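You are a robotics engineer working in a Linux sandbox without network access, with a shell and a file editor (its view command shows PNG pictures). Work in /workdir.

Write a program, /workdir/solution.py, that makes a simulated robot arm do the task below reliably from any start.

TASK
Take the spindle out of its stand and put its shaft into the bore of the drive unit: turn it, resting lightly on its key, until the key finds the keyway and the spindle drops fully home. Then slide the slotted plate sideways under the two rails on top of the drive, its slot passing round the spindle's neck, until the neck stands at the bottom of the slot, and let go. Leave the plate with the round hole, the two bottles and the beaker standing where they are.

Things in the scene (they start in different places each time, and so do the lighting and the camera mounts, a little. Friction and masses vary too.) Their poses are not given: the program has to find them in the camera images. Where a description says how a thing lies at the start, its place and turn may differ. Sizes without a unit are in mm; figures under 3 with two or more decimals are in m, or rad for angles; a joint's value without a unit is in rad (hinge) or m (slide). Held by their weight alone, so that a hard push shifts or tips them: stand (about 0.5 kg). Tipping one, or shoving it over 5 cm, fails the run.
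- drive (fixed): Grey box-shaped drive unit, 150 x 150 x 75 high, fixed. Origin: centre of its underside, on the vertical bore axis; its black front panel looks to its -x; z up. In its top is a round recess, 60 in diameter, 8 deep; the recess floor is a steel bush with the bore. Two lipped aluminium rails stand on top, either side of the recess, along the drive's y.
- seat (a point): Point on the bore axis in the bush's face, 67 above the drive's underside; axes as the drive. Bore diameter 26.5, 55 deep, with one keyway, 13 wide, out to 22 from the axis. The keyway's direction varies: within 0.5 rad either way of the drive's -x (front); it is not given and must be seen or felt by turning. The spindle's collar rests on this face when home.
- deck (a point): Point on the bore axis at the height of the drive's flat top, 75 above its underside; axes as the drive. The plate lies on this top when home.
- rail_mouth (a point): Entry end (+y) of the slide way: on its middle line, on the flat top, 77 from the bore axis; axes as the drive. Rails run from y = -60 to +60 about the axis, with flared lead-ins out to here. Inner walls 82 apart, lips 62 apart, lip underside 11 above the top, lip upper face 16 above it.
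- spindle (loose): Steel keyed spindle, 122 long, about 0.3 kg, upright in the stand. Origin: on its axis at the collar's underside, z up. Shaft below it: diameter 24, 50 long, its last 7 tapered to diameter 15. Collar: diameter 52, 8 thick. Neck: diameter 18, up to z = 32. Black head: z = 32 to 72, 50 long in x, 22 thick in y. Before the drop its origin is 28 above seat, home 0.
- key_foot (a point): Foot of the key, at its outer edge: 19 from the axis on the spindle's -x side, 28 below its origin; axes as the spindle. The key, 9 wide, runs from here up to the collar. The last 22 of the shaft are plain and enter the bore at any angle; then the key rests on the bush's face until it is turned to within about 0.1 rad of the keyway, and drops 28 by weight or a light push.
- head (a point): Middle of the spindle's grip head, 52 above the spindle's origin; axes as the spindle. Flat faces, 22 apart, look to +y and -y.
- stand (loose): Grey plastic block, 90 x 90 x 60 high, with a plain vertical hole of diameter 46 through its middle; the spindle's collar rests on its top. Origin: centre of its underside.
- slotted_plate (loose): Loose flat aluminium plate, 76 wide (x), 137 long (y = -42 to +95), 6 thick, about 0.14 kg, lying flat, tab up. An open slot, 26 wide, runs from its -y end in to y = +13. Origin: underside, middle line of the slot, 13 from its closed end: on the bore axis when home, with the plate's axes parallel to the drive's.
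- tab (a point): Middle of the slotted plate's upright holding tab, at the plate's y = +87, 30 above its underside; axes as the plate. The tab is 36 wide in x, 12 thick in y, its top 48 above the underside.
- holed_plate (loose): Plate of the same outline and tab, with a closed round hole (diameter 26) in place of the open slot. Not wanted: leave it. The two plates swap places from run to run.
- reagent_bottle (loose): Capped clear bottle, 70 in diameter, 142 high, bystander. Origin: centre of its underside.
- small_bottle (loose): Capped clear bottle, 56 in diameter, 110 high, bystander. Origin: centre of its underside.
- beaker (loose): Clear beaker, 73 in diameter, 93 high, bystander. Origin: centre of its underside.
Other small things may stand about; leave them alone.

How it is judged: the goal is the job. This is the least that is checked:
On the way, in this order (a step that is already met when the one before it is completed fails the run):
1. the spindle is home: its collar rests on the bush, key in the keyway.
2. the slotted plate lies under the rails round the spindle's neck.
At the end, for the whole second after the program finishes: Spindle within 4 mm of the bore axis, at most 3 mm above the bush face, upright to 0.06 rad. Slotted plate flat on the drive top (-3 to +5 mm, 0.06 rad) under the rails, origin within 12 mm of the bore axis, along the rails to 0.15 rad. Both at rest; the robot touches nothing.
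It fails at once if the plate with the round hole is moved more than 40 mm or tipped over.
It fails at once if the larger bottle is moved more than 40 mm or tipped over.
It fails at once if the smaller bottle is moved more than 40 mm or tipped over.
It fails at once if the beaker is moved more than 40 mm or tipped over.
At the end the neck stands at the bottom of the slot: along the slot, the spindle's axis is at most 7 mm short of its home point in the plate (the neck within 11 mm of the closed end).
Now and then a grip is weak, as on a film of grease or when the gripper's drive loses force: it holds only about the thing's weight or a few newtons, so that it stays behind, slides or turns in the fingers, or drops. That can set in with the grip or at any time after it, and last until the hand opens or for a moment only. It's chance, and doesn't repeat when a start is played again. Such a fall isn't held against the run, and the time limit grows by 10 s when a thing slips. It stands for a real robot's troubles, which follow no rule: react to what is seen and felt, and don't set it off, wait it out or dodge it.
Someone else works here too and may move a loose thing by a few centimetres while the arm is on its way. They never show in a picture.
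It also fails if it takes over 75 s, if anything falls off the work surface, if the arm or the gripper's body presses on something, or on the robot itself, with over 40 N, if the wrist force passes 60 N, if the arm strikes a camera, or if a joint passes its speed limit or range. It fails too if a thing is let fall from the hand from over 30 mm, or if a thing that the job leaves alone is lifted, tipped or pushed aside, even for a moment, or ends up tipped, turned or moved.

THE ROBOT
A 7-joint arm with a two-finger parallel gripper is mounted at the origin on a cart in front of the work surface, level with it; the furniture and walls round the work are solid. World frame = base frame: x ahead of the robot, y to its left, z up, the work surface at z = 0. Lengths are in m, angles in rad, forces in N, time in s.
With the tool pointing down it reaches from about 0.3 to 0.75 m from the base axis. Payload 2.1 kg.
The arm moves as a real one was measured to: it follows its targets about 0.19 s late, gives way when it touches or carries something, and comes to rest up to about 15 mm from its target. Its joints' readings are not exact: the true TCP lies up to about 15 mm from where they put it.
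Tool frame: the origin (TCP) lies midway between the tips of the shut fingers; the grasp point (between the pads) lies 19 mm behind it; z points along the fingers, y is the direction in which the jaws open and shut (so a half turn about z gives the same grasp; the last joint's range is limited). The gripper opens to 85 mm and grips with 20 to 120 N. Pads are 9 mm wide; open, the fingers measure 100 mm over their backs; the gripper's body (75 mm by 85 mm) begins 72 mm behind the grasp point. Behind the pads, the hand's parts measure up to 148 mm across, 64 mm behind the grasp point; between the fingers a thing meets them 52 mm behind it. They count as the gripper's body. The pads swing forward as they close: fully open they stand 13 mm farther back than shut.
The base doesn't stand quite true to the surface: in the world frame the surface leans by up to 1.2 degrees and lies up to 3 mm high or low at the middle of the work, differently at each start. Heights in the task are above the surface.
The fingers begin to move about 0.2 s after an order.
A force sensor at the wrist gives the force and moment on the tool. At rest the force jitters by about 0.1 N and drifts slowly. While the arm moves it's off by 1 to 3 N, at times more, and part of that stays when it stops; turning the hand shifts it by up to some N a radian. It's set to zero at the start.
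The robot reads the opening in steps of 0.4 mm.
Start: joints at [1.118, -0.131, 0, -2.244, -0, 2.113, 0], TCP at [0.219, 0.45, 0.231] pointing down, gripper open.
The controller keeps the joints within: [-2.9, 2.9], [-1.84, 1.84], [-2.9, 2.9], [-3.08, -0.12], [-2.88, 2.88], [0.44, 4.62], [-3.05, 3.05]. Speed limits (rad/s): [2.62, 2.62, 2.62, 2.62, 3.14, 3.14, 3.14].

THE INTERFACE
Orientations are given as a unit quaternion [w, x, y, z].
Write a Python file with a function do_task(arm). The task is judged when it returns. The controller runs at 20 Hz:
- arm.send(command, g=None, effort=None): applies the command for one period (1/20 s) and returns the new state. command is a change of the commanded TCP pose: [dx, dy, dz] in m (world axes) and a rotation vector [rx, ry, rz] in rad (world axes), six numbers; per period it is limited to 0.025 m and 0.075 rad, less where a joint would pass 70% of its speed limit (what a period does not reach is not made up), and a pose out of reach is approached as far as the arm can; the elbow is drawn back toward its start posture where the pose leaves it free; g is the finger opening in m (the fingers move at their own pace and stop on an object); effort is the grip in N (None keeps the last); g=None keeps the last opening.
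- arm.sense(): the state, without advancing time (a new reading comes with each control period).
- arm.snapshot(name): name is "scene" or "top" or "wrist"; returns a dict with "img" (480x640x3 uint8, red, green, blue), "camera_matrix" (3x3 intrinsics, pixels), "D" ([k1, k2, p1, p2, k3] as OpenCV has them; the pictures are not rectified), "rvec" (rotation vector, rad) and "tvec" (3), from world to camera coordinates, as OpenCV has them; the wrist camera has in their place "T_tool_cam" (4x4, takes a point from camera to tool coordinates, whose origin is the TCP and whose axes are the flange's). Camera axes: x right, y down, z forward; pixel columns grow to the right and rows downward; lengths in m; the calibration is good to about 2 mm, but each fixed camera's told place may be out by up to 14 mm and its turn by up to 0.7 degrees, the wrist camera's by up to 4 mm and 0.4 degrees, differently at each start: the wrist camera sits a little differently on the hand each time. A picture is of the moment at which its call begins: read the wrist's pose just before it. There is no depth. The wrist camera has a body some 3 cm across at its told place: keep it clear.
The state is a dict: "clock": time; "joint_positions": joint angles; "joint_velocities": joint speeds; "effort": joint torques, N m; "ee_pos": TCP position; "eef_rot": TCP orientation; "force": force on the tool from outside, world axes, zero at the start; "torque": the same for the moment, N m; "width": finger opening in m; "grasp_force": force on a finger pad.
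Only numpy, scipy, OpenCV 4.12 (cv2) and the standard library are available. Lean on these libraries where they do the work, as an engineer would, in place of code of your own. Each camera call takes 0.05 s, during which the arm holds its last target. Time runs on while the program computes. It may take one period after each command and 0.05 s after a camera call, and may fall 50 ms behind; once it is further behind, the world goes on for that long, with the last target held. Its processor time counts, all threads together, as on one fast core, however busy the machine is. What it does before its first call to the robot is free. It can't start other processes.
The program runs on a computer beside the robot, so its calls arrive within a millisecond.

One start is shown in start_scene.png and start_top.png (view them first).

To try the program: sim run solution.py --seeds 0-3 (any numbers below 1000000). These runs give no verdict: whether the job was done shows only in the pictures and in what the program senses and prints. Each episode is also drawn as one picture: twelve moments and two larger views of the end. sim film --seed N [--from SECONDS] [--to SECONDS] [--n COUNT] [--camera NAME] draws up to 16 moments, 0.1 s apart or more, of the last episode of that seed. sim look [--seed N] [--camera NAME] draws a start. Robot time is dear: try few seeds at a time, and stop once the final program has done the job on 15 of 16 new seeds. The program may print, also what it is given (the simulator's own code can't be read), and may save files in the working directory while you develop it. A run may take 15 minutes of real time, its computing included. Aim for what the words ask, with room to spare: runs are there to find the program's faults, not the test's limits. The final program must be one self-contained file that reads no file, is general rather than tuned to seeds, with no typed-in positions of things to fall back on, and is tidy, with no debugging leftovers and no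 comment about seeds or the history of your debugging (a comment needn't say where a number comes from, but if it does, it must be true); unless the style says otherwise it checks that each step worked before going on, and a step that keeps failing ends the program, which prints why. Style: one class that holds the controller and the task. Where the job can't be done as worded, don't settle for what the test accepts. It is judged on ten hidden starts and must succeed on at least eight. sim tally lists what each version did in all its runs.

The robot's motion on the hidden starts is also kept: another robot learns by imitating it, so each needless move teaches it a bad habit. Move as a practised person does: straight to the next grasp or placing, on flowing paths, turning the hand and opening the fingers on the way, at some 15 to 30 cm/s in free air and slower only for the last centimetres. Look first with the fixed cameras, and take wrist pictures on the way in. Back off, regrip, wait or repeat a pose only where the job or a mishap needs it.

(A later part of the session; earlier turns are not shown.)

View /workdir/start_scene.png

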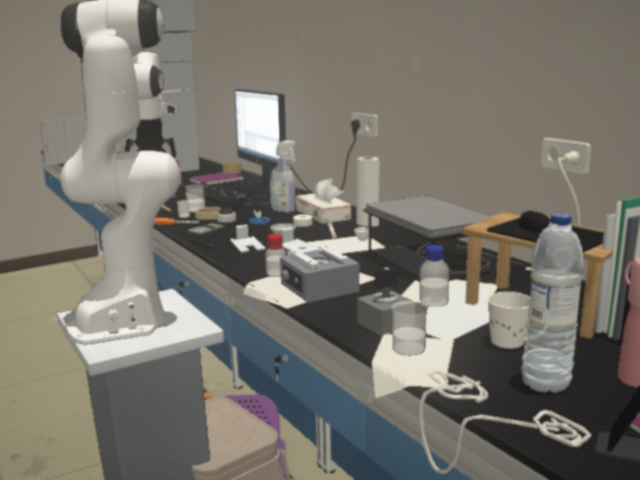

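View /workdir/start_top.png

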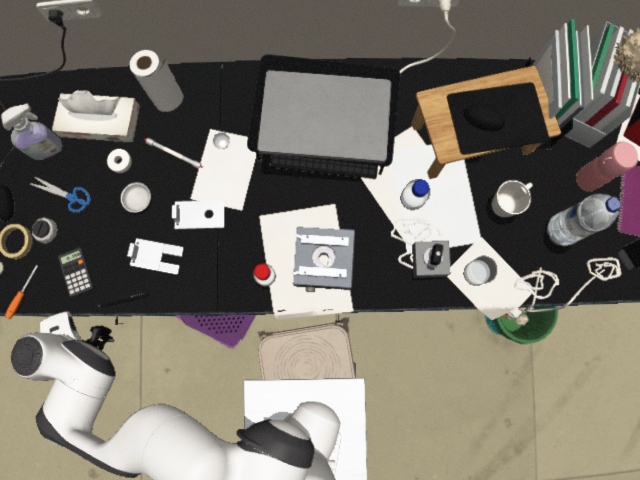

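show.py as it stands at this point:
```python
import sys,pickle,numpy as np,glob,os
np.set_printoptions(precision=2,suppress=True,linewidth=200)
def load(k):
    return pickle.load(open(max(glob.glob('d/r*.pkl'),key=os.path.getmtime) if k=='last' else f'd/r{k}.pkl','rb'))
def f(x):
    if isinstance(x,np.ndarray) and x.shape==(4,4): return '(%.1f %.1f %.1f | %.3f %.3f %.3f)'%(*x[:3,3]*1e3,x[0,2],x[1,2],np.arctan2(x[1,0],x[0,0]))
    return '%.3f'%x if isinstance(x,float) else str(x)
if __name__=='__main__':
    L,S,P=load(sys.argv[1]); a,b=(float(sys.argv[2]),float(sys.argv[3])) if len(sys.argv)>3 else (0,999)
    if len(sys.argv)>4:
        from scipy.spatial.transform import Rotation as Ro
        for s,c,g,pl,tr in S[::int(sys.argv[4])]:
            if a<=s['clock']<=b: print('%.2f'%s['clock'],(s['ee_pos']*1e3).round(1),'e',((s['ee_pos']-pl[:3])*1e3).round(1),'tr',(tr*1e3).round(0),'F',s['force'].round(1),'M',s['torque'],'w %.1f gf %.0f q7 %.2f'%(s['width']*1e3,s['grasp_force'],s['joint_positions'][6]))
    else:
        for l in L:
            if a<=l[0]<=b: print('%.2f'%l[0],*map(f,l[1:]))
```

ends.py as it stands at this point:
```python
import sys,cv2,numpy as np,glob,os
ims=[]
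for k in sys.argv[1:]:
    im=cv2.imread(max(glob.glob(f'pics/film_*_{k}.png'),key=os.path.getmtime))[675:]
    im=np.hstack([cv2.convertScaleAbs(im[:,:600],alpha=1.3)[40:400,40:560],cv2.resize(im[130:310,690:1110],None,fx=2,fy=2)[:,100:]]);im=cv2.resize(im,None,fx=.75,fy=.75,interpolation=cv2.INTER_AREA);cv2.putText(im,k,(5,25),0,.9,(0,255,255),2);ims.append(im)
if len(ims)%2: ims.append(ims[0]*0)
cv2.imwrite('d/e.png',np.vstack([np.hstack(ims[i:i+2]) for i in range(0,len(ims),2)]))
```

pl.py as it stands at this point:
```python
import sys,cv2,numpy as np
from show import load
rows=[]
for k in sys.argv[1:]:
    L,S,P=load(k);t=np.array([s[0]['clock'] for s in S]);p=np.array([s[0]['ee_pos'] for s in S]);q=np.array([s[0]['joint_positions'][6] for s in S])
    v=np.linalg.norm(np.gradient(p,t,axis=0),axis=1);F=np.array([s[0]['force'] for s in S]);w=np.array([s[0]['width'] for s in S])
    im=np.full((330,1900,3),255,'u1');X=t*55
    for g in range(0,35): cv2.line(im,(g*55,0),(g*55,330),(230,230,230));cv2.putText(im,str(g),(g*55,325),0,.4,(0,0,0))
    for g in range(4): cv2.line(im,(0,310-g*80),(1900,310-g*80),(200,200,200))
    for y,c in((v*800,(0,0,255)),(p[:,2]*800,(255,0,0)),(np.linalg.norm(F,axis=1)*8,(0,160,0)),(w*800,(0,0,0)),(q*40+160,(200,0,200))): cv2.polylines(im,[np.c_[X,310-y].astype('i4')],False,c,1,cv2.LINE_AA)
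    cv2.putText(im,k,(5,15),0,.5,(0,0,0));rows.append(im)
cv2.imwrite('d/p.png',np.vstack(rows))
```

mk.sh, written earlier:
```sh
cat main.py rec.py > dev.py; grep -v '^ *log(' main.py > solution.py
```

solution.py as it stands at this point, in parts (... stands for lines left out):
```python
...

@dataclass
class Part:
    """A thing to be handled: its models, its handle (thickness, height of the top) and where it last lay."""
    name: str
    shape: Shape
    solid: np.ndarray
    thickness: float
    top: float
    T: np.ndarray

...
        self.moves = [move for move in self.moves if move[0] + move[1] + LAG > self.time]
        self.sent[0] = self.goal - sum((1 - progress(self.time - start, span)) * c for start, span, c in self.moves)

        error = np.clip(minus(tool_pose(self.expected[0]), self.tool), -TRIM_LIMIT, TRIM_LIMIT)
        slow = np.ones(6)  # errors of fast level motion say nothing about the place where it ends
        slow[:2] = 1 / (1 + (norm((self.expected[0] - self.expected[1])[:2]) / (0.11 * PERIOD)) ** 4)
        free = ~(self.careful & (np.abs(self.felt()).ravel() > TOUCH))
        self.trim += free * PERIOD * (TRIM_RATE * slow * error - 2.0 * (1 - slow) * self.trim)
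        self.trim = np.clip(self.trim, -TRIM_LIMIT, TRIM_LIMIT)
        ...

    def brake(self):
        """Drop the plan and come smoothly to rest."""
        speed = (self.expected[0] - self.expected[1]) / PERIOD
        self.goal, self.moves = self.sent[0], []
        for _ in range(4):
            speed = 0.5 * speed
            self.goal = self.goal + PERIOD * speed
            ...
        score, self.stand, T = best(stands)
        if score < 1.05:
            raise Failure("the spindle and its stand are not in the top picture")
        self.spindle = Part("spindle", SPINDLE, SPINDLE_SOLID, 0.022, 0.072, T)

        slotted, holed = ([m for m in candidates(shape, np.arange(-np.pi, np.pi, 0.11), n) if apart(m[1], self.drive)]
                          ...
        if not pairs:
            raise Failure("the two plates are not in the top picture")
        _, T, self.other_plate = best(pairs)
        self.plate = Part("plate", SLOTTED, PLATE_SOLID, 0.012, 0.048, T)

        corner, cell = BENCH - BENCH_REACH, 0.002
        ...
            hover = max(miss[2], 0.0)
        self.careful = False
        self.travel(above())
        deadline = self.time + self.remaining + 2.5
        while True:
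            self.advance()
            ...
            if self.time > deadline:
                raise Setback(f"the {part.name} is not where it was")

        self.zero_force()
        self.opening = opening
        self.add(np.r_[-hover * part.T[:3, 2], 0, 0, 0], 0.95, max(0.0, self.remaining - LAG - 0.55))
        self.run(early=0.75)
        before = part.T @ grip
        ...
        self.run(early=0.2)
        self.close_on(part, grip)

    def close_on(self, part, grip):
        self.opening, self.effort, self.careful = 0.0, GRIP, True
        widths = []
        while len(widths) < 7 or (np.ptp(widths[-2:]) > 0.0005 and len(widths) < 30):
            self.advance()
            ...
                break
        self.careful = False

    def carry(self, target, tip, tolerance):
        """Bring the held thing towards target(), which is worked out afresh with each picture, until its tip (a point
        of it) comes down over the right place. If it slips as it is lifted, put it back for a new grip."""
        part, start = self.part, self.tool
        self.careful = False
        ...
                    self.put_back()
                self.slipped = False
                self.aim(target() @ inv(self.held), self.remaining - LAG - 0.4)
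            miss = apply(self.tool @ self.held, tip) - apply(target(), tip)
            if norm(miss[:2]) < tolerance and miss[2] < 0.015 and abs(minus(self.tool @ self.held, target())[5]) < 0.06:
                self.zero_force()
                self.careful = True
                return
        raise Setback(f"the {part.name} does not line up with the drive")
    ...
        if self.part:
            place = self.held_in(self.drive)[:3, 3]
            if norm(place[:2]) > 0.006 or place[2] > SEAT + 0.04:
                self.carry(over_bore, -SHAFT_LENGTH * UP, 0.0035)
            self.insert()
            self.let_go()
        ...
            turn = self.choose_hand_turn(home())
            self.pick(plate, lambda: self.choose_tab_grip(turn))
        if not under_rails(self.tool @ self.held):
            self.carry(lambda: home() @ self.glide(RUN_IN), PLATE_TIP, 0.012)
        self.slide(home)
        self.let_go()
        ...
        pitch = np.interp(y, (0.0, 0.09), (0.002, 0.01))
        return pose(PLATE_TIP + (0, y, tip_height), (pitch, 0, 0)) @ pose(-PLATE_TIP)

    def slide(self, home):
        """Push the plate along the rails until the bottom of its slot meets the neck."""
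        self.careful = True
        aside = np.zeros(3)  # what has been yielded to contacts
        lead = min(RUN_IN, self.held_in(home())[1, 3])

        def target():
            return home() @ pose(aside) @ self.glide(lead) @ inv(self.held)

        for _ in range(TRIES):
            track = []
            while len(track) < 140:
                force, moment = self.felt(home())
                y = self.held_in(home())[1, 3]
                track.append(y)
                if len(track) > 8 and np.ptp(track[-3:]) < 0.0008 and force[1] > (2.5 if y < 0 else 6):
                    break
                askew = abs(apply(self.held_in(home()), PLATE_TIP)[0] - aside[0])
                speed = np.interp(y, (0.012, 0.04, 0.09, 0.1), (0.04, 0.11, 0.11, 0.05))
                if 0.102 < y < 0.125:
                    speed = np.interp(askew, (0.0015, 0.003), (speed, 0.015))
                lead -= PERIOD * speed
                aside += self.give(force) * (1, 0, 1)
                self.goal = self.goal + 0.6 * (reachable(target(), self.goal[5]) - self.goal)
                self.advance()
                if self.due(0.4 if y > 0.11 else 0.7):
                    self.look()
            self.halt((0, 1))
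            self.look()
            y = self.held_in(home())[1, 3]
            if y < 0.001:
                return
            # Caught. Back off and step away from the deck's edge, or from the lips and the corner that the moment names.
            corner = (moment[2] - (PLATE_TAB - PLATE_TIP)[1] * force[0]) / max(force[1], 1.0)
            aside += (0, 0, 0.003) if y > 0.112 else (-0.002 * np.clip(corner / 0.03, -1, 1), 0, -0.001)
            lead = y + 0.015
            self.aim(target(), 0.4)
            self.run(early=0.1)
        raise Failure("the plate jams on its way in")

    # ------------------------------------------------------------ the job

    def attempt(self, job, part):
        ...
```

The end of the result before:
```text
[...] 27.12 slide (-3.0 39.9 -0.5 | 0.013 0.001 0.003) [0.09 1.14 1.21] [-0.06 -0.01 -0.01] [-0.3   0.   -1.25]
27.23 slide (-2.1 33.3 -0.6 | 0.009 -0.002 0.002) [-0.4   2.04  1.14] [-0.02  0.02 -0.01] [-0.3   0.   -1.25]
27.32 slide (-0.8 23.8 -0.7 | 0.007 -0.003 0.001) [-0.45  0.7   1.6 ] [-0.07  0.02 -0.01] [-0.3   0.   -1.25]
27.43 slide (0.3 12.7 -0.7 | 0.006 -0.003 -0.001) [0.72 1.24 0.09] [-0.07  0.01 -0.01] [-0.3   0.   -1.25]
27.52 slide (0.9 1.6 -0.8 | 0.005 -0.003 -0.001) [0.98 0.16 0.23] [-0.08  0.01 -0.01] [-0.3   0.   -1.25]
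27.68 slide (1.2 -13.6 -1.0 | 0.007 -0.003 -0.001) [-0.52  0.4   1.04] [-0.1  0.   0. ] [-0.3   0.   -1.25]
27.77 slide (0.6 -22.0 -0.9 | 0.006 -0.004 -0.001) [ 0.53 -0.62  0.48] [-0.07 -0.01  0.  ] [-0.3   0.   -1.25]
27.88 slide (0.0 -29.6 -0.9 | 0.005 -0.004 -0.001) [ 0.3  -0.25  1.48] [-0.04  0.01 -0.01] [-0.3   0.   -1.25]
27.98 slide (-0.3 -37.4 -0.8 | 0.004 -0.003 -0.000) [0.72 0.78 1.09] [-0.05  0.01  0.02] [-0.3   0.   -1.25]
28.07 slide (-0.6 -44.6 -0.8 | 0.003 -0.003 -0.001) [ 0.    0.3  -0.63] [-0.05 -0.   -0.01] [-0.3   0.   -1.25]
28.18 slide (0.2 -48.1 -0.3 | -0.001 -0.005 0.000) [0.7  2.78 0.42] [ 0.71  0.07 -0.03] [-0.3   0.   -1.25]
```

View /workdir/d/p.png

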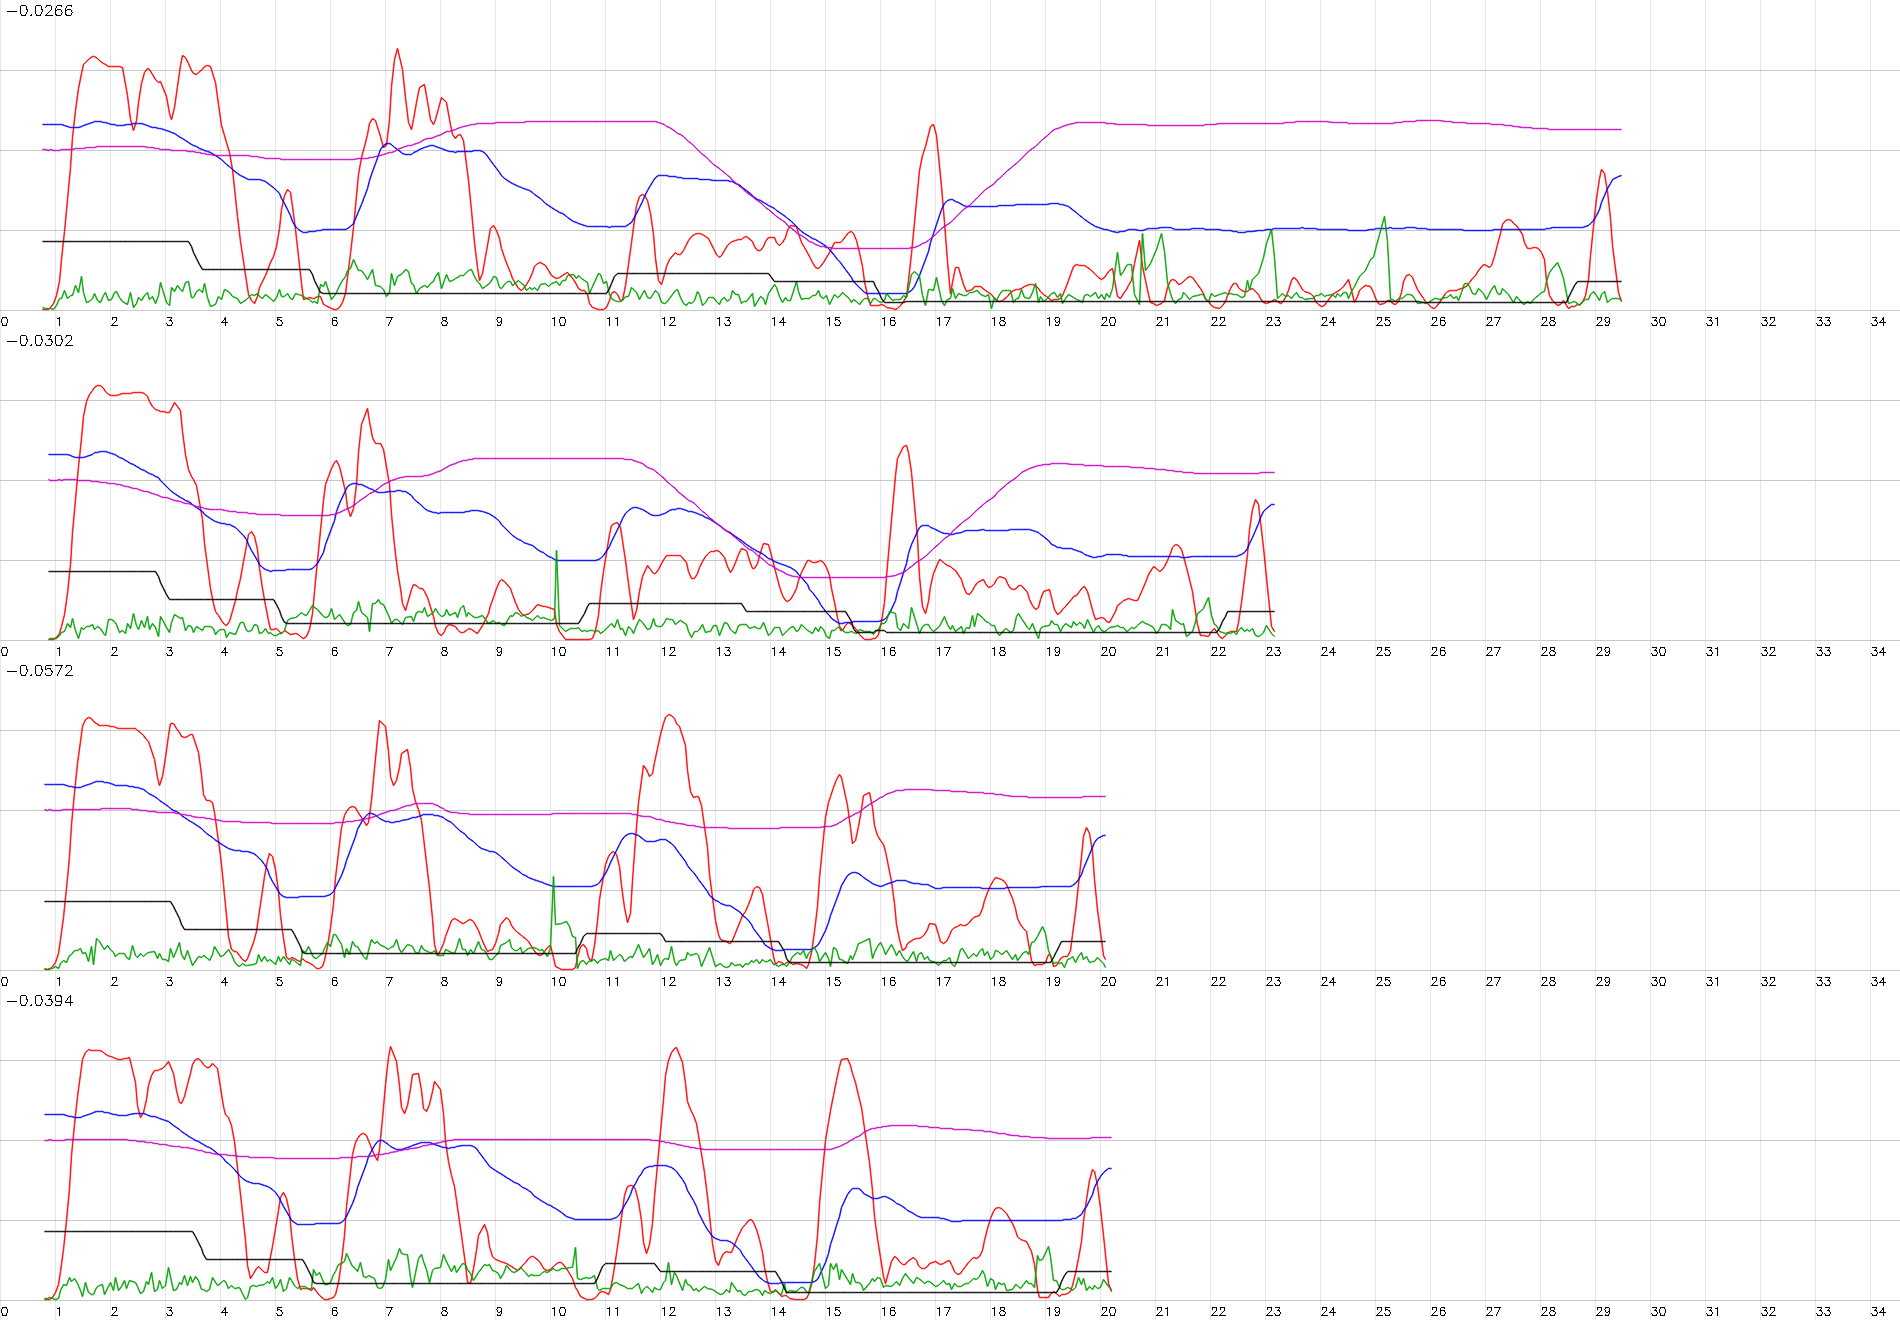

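```bash
cd /workdir; python3 show.py -0.0572 2 9 | grep -v held; python3 show.py -0.0572 3.4 5.4 2; python3 show.py -0.0572 7.4 9 2;  python3 show.py -0.0394 11.5 14.4
```

```text
2.71 drive (584.4 49.4 0.0 | -0.000 -0.000 -0.156) 0.000 0.417
3.51 spindle (525.1 -264.5 60.9 | -0.001 -0.002 -0.249) 0.984
3.91 spindle (522.7 -264.4 59.8 | -0.004 -0.004 -0.258) 0.911
4.06 spindle (521.9 -263.9 61.2 | -0.007 -0.003 -0.248) 0.780
4.51 spindle (521.8 -263.9 61.5 | -0.010 -0.003 -0.239) 0.780
5.61 griperr (1.6 -0.7 2.4 | 0.003 -0.009 0.003)
6.11 drive (584.4 49.4 0.0 | -0.000 -0.000 -0.156) 0.000 0.000
6.51 drive (584.4 49.4 0.0 | -0.000 -0.000 -0.156) 0.000 0.003
6.91 drive (584.4 49.4 0.0 | -0.000 -0.000 -0.156) 0.000 0.264
7.31 drive (587.9 39.9 8.0 | -0.028 0.000 -0.163) 0.974 0.767
7.71 drive (589.4 40.5 9.4 | -0.028 0.000 -0.164) 0.974 0.672
8.11 drive (589.6 41.2 9.9 | -0.028 -0.000 -0.164) 0.963 0.642
8.26 keyway 0.340 [0.09 0.11 0.12 0.12 0.11 0.11 0.08 0.07 0.07 0.11 0.12 0.13 0.19 0.23 0.29 0.58 0.57 0.34 0.15 0.14 0.12] [58. 66. 72. 75. 76. 74. 69.]
8.31 ins (0.4 0.7 138.2 | 0.013 0.004 0.317) [ 0.47 -0.23 -0.78] [ 0.   -0.02 -0.  ] False
8.36 ins (1.4 0.8 135.3 | 0.011 0.003 0.325) [ 1.41 -0.2  -1.84] [ 0.01 -0.05 -0.  ] False
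8.41 ins (2.2 0.8 132.4 | 0.009 0.002 0.333) [-0.35  0.74 -0.53] [ 0.02 -0.04  0.  ] False
8.46 ins (2.5 0.8 129.5 | 0.007 0.002 0.339) [ 0.81  0.68 -0.62] [ 0.01 -0.02 -0.  ] False
8.51 ins (2.5 0.7 126.5 | 0.006 0.001 0.343) [0.32 0.36 0.08] [ 0.02 -0.03  0.  ] False
8.56 ins (2.1 0.5 123.4 | 0.005 0.001 0.345) [ 0.75  0.82 -0.7 ] [-0.   -0.01  0.  ] False
8.61 ins (1.4 0.1 120.4 | 0.004 0.001 0.346) [ 0.32  0.19 -0.15] [ 0.02 -0.    0.01] False
8.61 drive (589.0 42.2 10.0 | -0.028 -0.000 -0.163) 0.972 0.631
8.71 ins (0.8 -1.8 114.6 | 0.004 0.002 0.340) [ 0.93 -0.2  -1.61] [-0.02  0.01 -0.01] False
8.76 ins (0.1 -2.1 112.5 | 0.005 0.002 0.339) [ 0.3  -0.5  -0.52] [0.   0.03 0.01] False
8.81 ins (-0.3 -2.4 110.9 | 0.005 0.002 0.339) [ 0.24  0.05 -0.51] [-0.    0.03  0.01] False
8.86 ins (-0.3 -2.5 109.5 | 0.004 0.002 0.339) [0.42 0.67 0.03] [ 0.29  0.01 -0.01] False
8.91 ins (0.4 -2.1 108.6 | 0.002 0.001 0.339) [0.49 0.91 0.66] [ 0.42  0.06 -0.02] False
8.96 ins (0.9 -1.5 107.6 | -0.000 0.000 0.340) [0.18 1.72 1.35] [ 0.5   0.21 -0.01] False
3.46 [ 467.7 -142.2  186.1] e [-5.8 -1.9  1.8] tr [ 0.  0. -4. -5.  7. 16.] F [-1.2 -0.1  0.4] M [ 0.02 -0.02 -0.01] w 50.2 gf 0 q7 -0.15
3.61 [ 485.  -182.2  179.4] e [ -0.6 -14.2  -0. ] tr [ 0.  0. -5. -4.  7. 16.] F [-0.6 -1.2 -1.1] M [-0.05 -0.07 -0.01] w 50.2 gf 0 q7 -0.18
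3.71 [ 494.2 -204.1  174. ] e [-7.9  2.6  1.7] tr [ 0.  0. -6. -4.  7. 14.] F [ 1.4 -1.2  0.2] M [-0.02 -0.02  0.01] w 50.2 gf 0 q7 -0.20
3.81 [ 503.  -222.6  168.5] e [-6.8  2.2 -0.2] tr [ 0. -0. -6. -2.  6. 10.] F [-0.6  0.2  1. ] M [ 0.05 -0.03  0.  ] w 50.2 gf 0 q7 -0.21
3.91 [ 511.3 -241.1  163.3] e [-5.1 -0.2 -1.7] tr [ 0. -0. -6.  1.  4.  5.] F [-0.9 -2.7  0.8] M [-0.01 -0.06 -0.  ] w 50.2 gf 0 q7 -0.24
4.06 [ 519.1 -262.5  155.6] e [-4.3 -2.5 -3.7] tr [ 1.  0. -5.  4.  3.  2.] F [ 1.1 -1.  -1.1] M [-0.06 -0.07 -0.01] w 50.2 gf 0 q7 -0.28
4.21 [ 522.2 -267.9  150.2] e [-3.2 -1.7 -5.1] tr [ 2.  1. -3.  8.  1.  3.] F [-0.4 -1.8 -0.7] M [-0.03 -0.04  0.01] w 50.2 gf 0 q7 -0.29
4.31 [ 523.7 -266.4  149.2] e [-1.3 -0.4 -4.5] tr [ 3.  1. -1. 11. -1.  6.] F [-0.4 -0.4  0.3] M [ 0.05 -0.02 -0.02] w 50.2 gf 0 q7 -0.30
4.41 [ 524.5 -264.9  148.5] e [ 0.6  0.3 -3.7] tr [ 3.  1.  0. 14. -4.  7.] F [-0.1 -0.8  0.1] M [ 0.05 -0.01 -0.02] w 50.2 gf 0 q7 -0.30
4.51 [ 524.3 -264.5  147.5] e [ 1.9 -0.  -1.8] tr [ 3.  1.  2. 15. -7.  7.] F [-0.1 -0.5 -0.1] M [ 0.03 -0.02 -0.01] w 50.2 gf 0 q7 -0.31
4.66 [ 523.9 -265.4  143.4] e [ 2.6 -1.3  4. ] tr [ 2.  1.  2. 15. -9.  6.] F [-0.4 -0.7 -0.2] M [ 0.02 -0.01 -0.  ] w 50.2 gf 0 q7 -0.31
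4.76 [ 523.4 -265.7  136.9] e [ 2.2 -1.7  6.4] tr [  1.   2.  -0.  15. -11.   5.] F [-0.5 -0.5  0.7] M [-0.02 -0.02 -0.  ] w 50.2 gf 0 q7 -0.31
4.86 [ 522.7 -264.8  125.3] e [ 1.4 -0.8  4.3] tr [  0.   2.  -3.  14. -12.   5.] F [-0.7 -0.6 -0.6] M [-0.01 -0.01 -0.02] w 50.2 gf 0 q7 -0.32
4.96 [ 521.  -263.3  110.9] e [-0.4  0.7  0.1] tr [ -0.   3.  -4.  14. -11.   5.] F [-0.6 -0.2  0.8] M [ 0.04 -0.01  0.  ] w 50.2 gf 0 q7 -0.33
5.06 [ 519.4 -262.3   98.5] e [-2.   1.8 -3.4] tr [  0.   2.  -4.  14. -12.   4.] F [-1.  -0.2 -1.3] M [0.02 0.01 0.01] w 50.2 gf 0 q7 -0.33
5.16 [ 519.3 -262.3   91.7] e [-2.1  1.7 -4.4] tr [  1.   2.  -2.  14. -14.   4.] F [-0.1 -1.  -1.3] M [ 0.   -0.01  0.  ] w 50.2 gf 0 q7 -0.33
5.26 [ 520.  -262.7   90.3] e [-1.4  1.3 -3.5] tr [  2.   1.  -1.  13. -17.   4.] F [-0.  -0.6  0.5] M [ 0.03 -0.01 -0.  ] w 50.2 gf 0 q7 -0.33
5.36 [ 521.2 -263.8   90.7] e [-0.3  0.2 -2.9] tr [  2.   1.   1.  12. -18.   5.] F [-0.2 -1.1 -0.5] M [ 0.   -0.02 -0.01] w 44.0 gf 0 q7 -0.33
7.41 [566.7 -38.6 188.3] e [ 3.9 21.9 -0.5] tr [ -2.  -0.   9. -13.   2. -13.] F [-0.7 -0.6 -3. ] M [ 0.1  -0.09 -0.01] w 20.3 gf 68 q7 0.10
7.51 [569.6 -13.5 190.1] e [-1.7  5.3  1.2] tr [ -2.  -0.   9. -14.   1. -13.] F [-0.8 -0.8 -2.7] M [ 0.1  -0.06 -0.01] w 20.3 gf 68 q7 0.14
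7.61 [572.5   7.3 192.3] e [-3.2  5.   3.5] tr [ -1.  -0.   8. -15.   1. -14.] F [-0.2  0.4 -2. ] M [ 0.06 -0.01 -0.02] w 20.3 gf 68 q7 0.17
7.71 [576.3  25.5 194.1] e [-3.2  5.1  4.9] tr [ -1.  -0.   7. -15.   3. -16.] F [ 0.8  0.2 -2.4] M [ 0.12 -0.04 -0.  ] w 20.3 gf 68 q7 0.17
7.86 [580.8  42.8 193.9] e [-2.9  3.7  3.1] tr [ -1.  -1.   5. -15.   6. -19.] F [ 0.7  1.  -1.7] M [ 0.18 -0.04 -0.01] w 20.3 gf 68 q7 0.15
7.96 [582.2  45.3 192.5] e [-3.   1.7  0.4] tr [  0.  -2.   4. -14.   7. -14.] F [ 0.2 -0.1 -1.8] M [ 0.1  -0.06 -0.01] w 20.3 gf 68 q7 0.11
8.06 [582.2  44.3 190.4] e [-3.5  0.5 -1.6] tr [  1.  -2.   4. -13.   6.  -8.] F [-1.3 -0.  -1.3] M [ 0.02  0.   -0.02] w 20.3 gf 68 q7 0.03
8.21 [584.1  42.1 183.8] e [-1.8  0.1 -3.8] tr [  3.  -2.   5. -12.   2.  -3.] F [-0.1 -0.1 -2.2] M [ 0.01 -0.04  0.02] w 20.3 gf 68 q7 -0.05
8.31 [586.6  41.5 177.9] e [0.7 1.3 3. ] tr [  3.  -3.   5. -11.  -2.   6.] F [ 0.  -0.7 -2.6] M [ 0.01 -0.02 -0.  ] w 20.3 gf 68 q7 -0.07
8.41 [588.5  41.3 172.1] e [2.6 1.4 3.1] tr [  3.  -3.   3. -11.  -6.  14.] F [-0.6  0.4 -2.4] M [ 0.03 -0.04  0.  ] w 20.3 gf 68 q7 -0.09
8.51 [588.8  41.1 166.2] e [2.9 0.9 1.1] tr [  2.  -4.   2. -11.  -8.  18.] F [-0.  -0.1 -1.8] M [ 0.03 -0.03 -0.  ] w 20.3 gf 68 q7 -0.10
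8.61 [587.8  40.7 160. ] e [ 1.6  0.1 -1.1] tr [  1.  -4.   2. -11. -10.  18.] F [-0.1 -0.3 -2. ] M [ 0.03 -0.    0.01] w 20.3 gf 68 q7 -0.10
8.76 [585.6  39.7 152.4] e [-0.8 -1.1 -1.7] tr [  0.  -4.   3. -11. -11.  16.] F [-0.2 -1.  -2.4] M [0.02 0.03 0.01] w 20.3 gf 68 q7 -0.10
8.86 [585.3  39.4 149.4] e [-1.3 -1.4 -0.4] tr [  1.  -3.   3. -11. -13.  15.] F [ 0.1  0.2 -1.8] M [ 0.3  -0.03 -0.  ] w 20.3 gf 68 q7 -0.10
8.96 [586.5  40.2 147.6] e [-0.1 -0.6  1.6] tr [  1.  -3.   3. -11. -14.  13.] F [ 0.   1.2 -0.5] M [ 0.54  0.13 -0.  ] w 20.3 gf 68 q7 -0.10
12.31 plate (683.1 160.0 2.7 | -0.018 -0.005 0.654) 0.847
12.71 plate (691.1 172.5 5.4 | -0.018 -0.005 0.651) 0.901
12.86 plate (691.0 172.6 5.3 | -0.018 -0.003 0.651) 0.854
13.31 plate (690.5 172.8 5.6 | -0.017 -0.001 0.650) 0.899
14.36 griperr (2.4 1.4 -0.9 | -0.001 0.007 -0.004)
14.36 held (0.1 0.5 -0.5 | 0.003 -0.001 -0.005) 0.873 70.151 9.575
```

```bash
cd /workdir; python3 - <<'E'
exec(open('ed.py').read())
rep("        deadline = self.time + self.remaining + 2.5","    def close_on",'''        deadline = self.time + self.remaining + 3.5
        sure = descending = False
        while not descending or self.remaining > 0.2:
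            self.advance()
            if self.remaining < 1.5:
                self.opening = opening
            if descending or self.remaining < 1.5 and norm(minus(above(), self.tool)[:2]) < 0.15:
                if self.due(0.35 if sure else 0.2) and (not descending or self.remaining > 0.6):
                    before = above()
                    if self.see_part(self.wrist_view(), part):
                        sure = norm(minus(above(), before)[:2]) < 0.008
                        if descending and not sure:
                            self.halt()
                            raise Setback(f"the {part.name} was moved")
                        if not descending:
                            grip, opening = choose_grip()
                        self.aim(above(), 0.35)
            elif self.due(0.7) and norm((self.drive - self.tool)[:2, 3]) < 0.2 and self.remaining > 1.5:
                self.look()
                self.aim(above(), self.remaining - 0.6)
            room = opening - part.thickness
            if sure and not descending and self.remaining < (0.9 if room > 0.018 else 0.3):
                self.add(np.r_[-hover * part.T[:3, 2], 0, 0, 0], 0.95)
                descending, hover = True, 0.0
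            if self.time > deadline:
                raise Setback(f"the {part.name} is not where it was")
        self.close_on(part, grip)

''')
sub("        self.opening, self.effort, self.careful = 0.0, GRIP, True\n","        self.zero_force()\n        self.opening, self.effort, self.careful = 0.0, GRIP, True\n")
sub('''        error = np.clip(minus(tool_pose(self.expected[0]), self.tool), -TRIM_LIMIT, TRIM_LIMIT)
''','''        tip = pose(apply(self.held, self.part.tip)) if self.part else np.eye(4)
        error = np.clip(minus(tool_pose(self.expected[0]) @ tip, self.tool @ tip), -TRIM_LIMIT, TRIM_LIMIT)
''')
sub('''        slow[:2] = 1 / (1 + (norm((self.expected[0] - self.expected[1])[:2]) / (0.11 * PERIOD)) ** 4)
''','''        speed = (self.expected[0] - self.expected[1]) / PERIOD
        slow[:2] = 1 / (1 + (norm(speed[:2]) / 0.11) ** 4 + (speed[5] / 0.6) ** 4)
''')
sub('''its models, its handle (thickness, height of the top) and where it last lay."""''','''its models, its leading point, its handle (thickness, top) and where it last lay."""''')
sub("    solid: np.ndarray\n","    solid: np.ndarray\n    tip: np.ndarray\n")
sub("SPINDLE_SOLID, 0.022","SPINDLE_SOLID, -SHAFT_LENGTH * UP, 0.022")
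sub("PLATE_SOLID, 0.012","PLATE_SOLID, PLATE_TIP, 0.012")
sub("def carry(self, target, tip, tolerance):","def carry(self, target, tolerance):")
sub("until its tip (a point\n        of it) comes down","until its tip\n        comes down")
sub("apply(self.tool @ self.held, tip) - apply(target(), tip)","apply(self.tool @ self.held, part.tip) - apply(target(), part.tip)")
sub("over_bore, -SHAFT_LENGTH * UP, 0.0035","over_bore, 0.0035")
sub("RUN_IN), PLATE_TIP, 0.012","RUN_IN), 0.012")
rep("    def slide(","    # ------------------------------------------------------------ the job",'''    def slide(self, home):
        """Push the plate along the rails until the bottom of its slot meets the neck. If it catches on the way, keep
        a light pressure on it and ease it off whatever it has met."""
        self.careful = True
        aside = np.zeros(3)  # what has been yielded to contacts
        lead = min(RUN_IN, self.held_in(home())[1, 3])
        track, caught = [], 0.0
        while caught < 4.0 and len(track) < 400:
            force, moment = self.felt(home())
            x, y = apply(self.held_in(home()), PLATE_TIP)[0], self.held_in(home())[1, 3]
            track.append(y)
            stopped = len(track) > 8 and np.ptp(track[-3:]) < 0.001 and force[1] > 2.2
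            if stopped and y < 0:
                self.halt((0, 1))
                return
            caught = caught + PERIOD if stopped else 0.0
            if stopped and y > 0.112:  # on the edge of the deck
                aside[2] += 0.0003
            elif stopped and y > 0.09:  # on a lip, or on the wall whose side the moment tells
                corner = (moment[2] - (PLATE_TAB - PLATE_TIP)[1] * force[0]) / force[1]
                aside -= (0.0002 * np.clip(corner / 0.03, -1, 1), 0, 0.0001)
            aside += self.give(force) * (1, 0, 1)

            speed = np.interp(y, (0.012, 0.04, 0.09, 0.1), (0.04, 0.11, 0.11, 0.05))
            if 0.102 < y < 0.125:
                speed = np.interp(abs(x - aside[0]), (0.0015, 0.0035), (speed, 0.02))
            lead -= PERIOD * speed * np.clip((4.5 + 3 * caught - force[1]) / 2, -0.5, 1)
            target = home() @ pose(aside) @ self.glide(lead, max(lead, y - 0.008)) @ inv(self.held)
            self.goal = self.goal + 0.6 * (reachable(target, self.goal[5]) - self.goal)
            self.advance()
            log("slide", self.held_in(home()) @ pose(PLATE_TIP), force, moment, aside * 1e3, caught)
            if self.due(0.4 if y > 0.11 else 0.7):
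                self.look()
        self.halt()
        self.add(np.r_[(RUN_IN - y) * home()[:3, 1], 0, 0, 0], 0.6 + (RUN_IN - y) / 0.08)
        self.run()
        raise Setback("the plate jams on its way in")

''')
rep("    def glide","    def slide",'''    def glide(y, reached):
        """The plate's pose at distance y from home, at the height for the distance it has reached: slightly nose down,
        its tip sinks over the deck's edge to just above the deck before it meets the lips, and then it levels out."""
        tip_height = np.interp(reached, (0.101, 0.115, RUN_IN), (0.0012, 0.005, 0.010))
        pitch = np.interp(reached, (0.0, 0.09), (0.002, 0.01))
        return pose(PLATE_TIP + (0, y, tip_height), (pitch, 0, 0)) @ pose(-PLATE_TIP)

''')
sub("self.glide(RUN_IN)","self.glide(RUN_IN, RUN_IN)")
save()
E
cat > go.sh <<'E'
sh mk.sh; sim run ${2:-dev.py} --seeds $1 | grep -v drawn > d/last.txt; cat d/last.txt | sed 's/(forces smoothed.*limit)//'
python3 ends.py $(grep -o '^seed [0-9]*' d/last.txt | cut -d' ' -f2); K=$(grep -o 'rec [-0-9.]*' d/last.txt | cut -d' ' -f2); python3 pl.py $K
for k in $K; do echo == $k; python3 show.py $k | grep -E "jam|final|grip|found"; python3 show.py $k | grep slide | tr -d '(' | awk '$4<64 && !a {print; a=1}'; done
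E
sh go.sh 4,9,10,11,12,13
```

View /workdir/d/p.png

```text
seed 4: ran (24.99 s, 1.14 s of it while the program computed)
  peaks : {'wrist_N': 7.45, 'joint_speed': 0.45}
  printed:
    Done: the spindle is home and the plate is round its neck.
    rec -0.0266 t=23.7
seed 9: ran (20.97 s, 0.47 s of it while the program computed)
  peaks : {'wrist_N': 6.89, 'joint_speed': 0.31}; upsets: ['slotted_plate was moved 22 mm at 12.6 s']
  printed:
    Done: the spindle is home and the plate is round its neck.
    rec -0.0233 t=19.7
seed 10: ran (22.18 s, 0.58 s of it while the program computed)
  peaks : {'wrist_N': 5.24, 'joint_speed': 0.41}
  printed:
    Done: the spindle is home and the plate is round its neck.
    rec -0.0396 t=20.9
seed 11: ran (20.98 s, 1.03 s of it while the program computed)
  peaks : {'wrist_N': 6.71, 'joint_speed': 0.5}
  printed:
    Done: the spindle is home and the plate is round its neck.
    rec -0.0423 t=19.7
seed 12: ran (19.41 s, 0.41 s of it while the program computed)
  peaks : {'wrist_N': 5.78, 'joint_speed': 0.48}
  printed:
    Done: the spindle is home and the plate is round its neck.
    rec -0.0488 t=18.1
seed 13: ran (20.09 s, 0.89 s of it while the program computed)
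  peaks : {'wrist_N': 5.98, 'joint_speed': 0.48}; upsets: ['slotted_plate was moved 32 mm at 11.3 s']
  printed:
    Done: the spindle is home and the plate is round its neck.
    rec -0.0127 t=18.8
6 run
== -0.0266
6.19 griperr (2.8 -1.7 2.1 | 0.002 -0.011 -0.003)
11.34 grip 0.000 0.000
16.29 griperr (-3.6 0.8 -0.2 | -0.007 -0.006 -0.007)
23.54 final (0.0 -3.7 -1.5 | -0.005 -0.006 0.028) True
20.89 slide -0.6 63.3 2.1 | 0.006 -0.017 -0.008) [0.06 0.47 0.04] [-0.03  0.    0.02] [0. 0. 0.] 0.000
== -0.0233
5.28 griperr (3.2 -1.3 3.5 | 0.004 -0.011 -0.003)
10.82 grip 0.000 0.000
14.38 griperr (2.8 2.4 -0.3 | -0.001 0.009 0.000)
19.52 final (0.4 -4.5 -0.8 | 0.001 -0.006 -0.005) True
16.88 slide -0.2 63.4 3.8 | -0.001 -0.010 -0.004) [ 0.96  0.   -1.39] [ 0.06 -0.05  0.01] [ 0.    0.   -0.05] 0.000
== -0.0396
4.93 griperr (1.5 0.8 1.9 | -0.002 -0.001 -0.002)
10.43 grip 0.000 0.000
14.53 griperr (0.7 2.6 0.7 | -0.001 0.003 -0.006)
20.73 final (0.7 -3.8 -1.1 | 0.001 -0.005 0.003) True
18.08 slide 1.2 63.3 0.8 | 0.017 -0.011 -0.010) [ 0.32 -0.06  0.15] [ 0.    0.01 -0.01] [0. 0. 0.] 0.000
== -0.0423
5.68 griperr (2.0 2.0 2.0 | 0.003 -0.003 -0.014)
10.58 grip 0.000 0.000
13.58 griperr (-0.0 -2.8 -0.7 | -0.002 0.001 0.003)
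19.53 final (-0.3 -5.3 -0.8 | -0.002 -0.007 0.001) True
16.73 slide 1.9 63.6 5.5 | -0.006 0.001 0.005) [-0.71 -0.36 -0.66] [-0.02  0.03  0.01] [0. 0. 0.] 0.000
== -0.0488
4.71 griperr (3.5 -0.5 2.8 | 0.006 -0.008 0.001)
9.56 grip 0.000 0.000
12.96 griperr (3.8 -0.1 -0.3 | 0.008 0.006 -0.007)
17.96 final (-0.7 -5.1 -1.0 | -0.002 -0.007 0.001) True
15.16 slide 1.0 62.1 6.2 | 0.015 0.003 -0.002) [-1.42  0.02 -1.05] [ 0.04  0.05 -0.02] [0. 0. 0.] 0.000
== -0.0127
5.19 griperr (2.9 -0.6 2.8 | 0.003 -0.007 0.002)
9.74 grip 0.000 0.000
13.54 griperr (1.7 1.6 0.5 | 0.007 0.008 -0.004)
18.64 final (-0.6 -5.2 -0.8 | -0.005 -0.011 0.003) True
15.99 slide 0.8 63.9 1.9 | 0.002 -0.009 0.000) [-0.72  1.26 -0.19] [ 0.07  0.04 -0.01] [0. 0. 0.] 0.000
```

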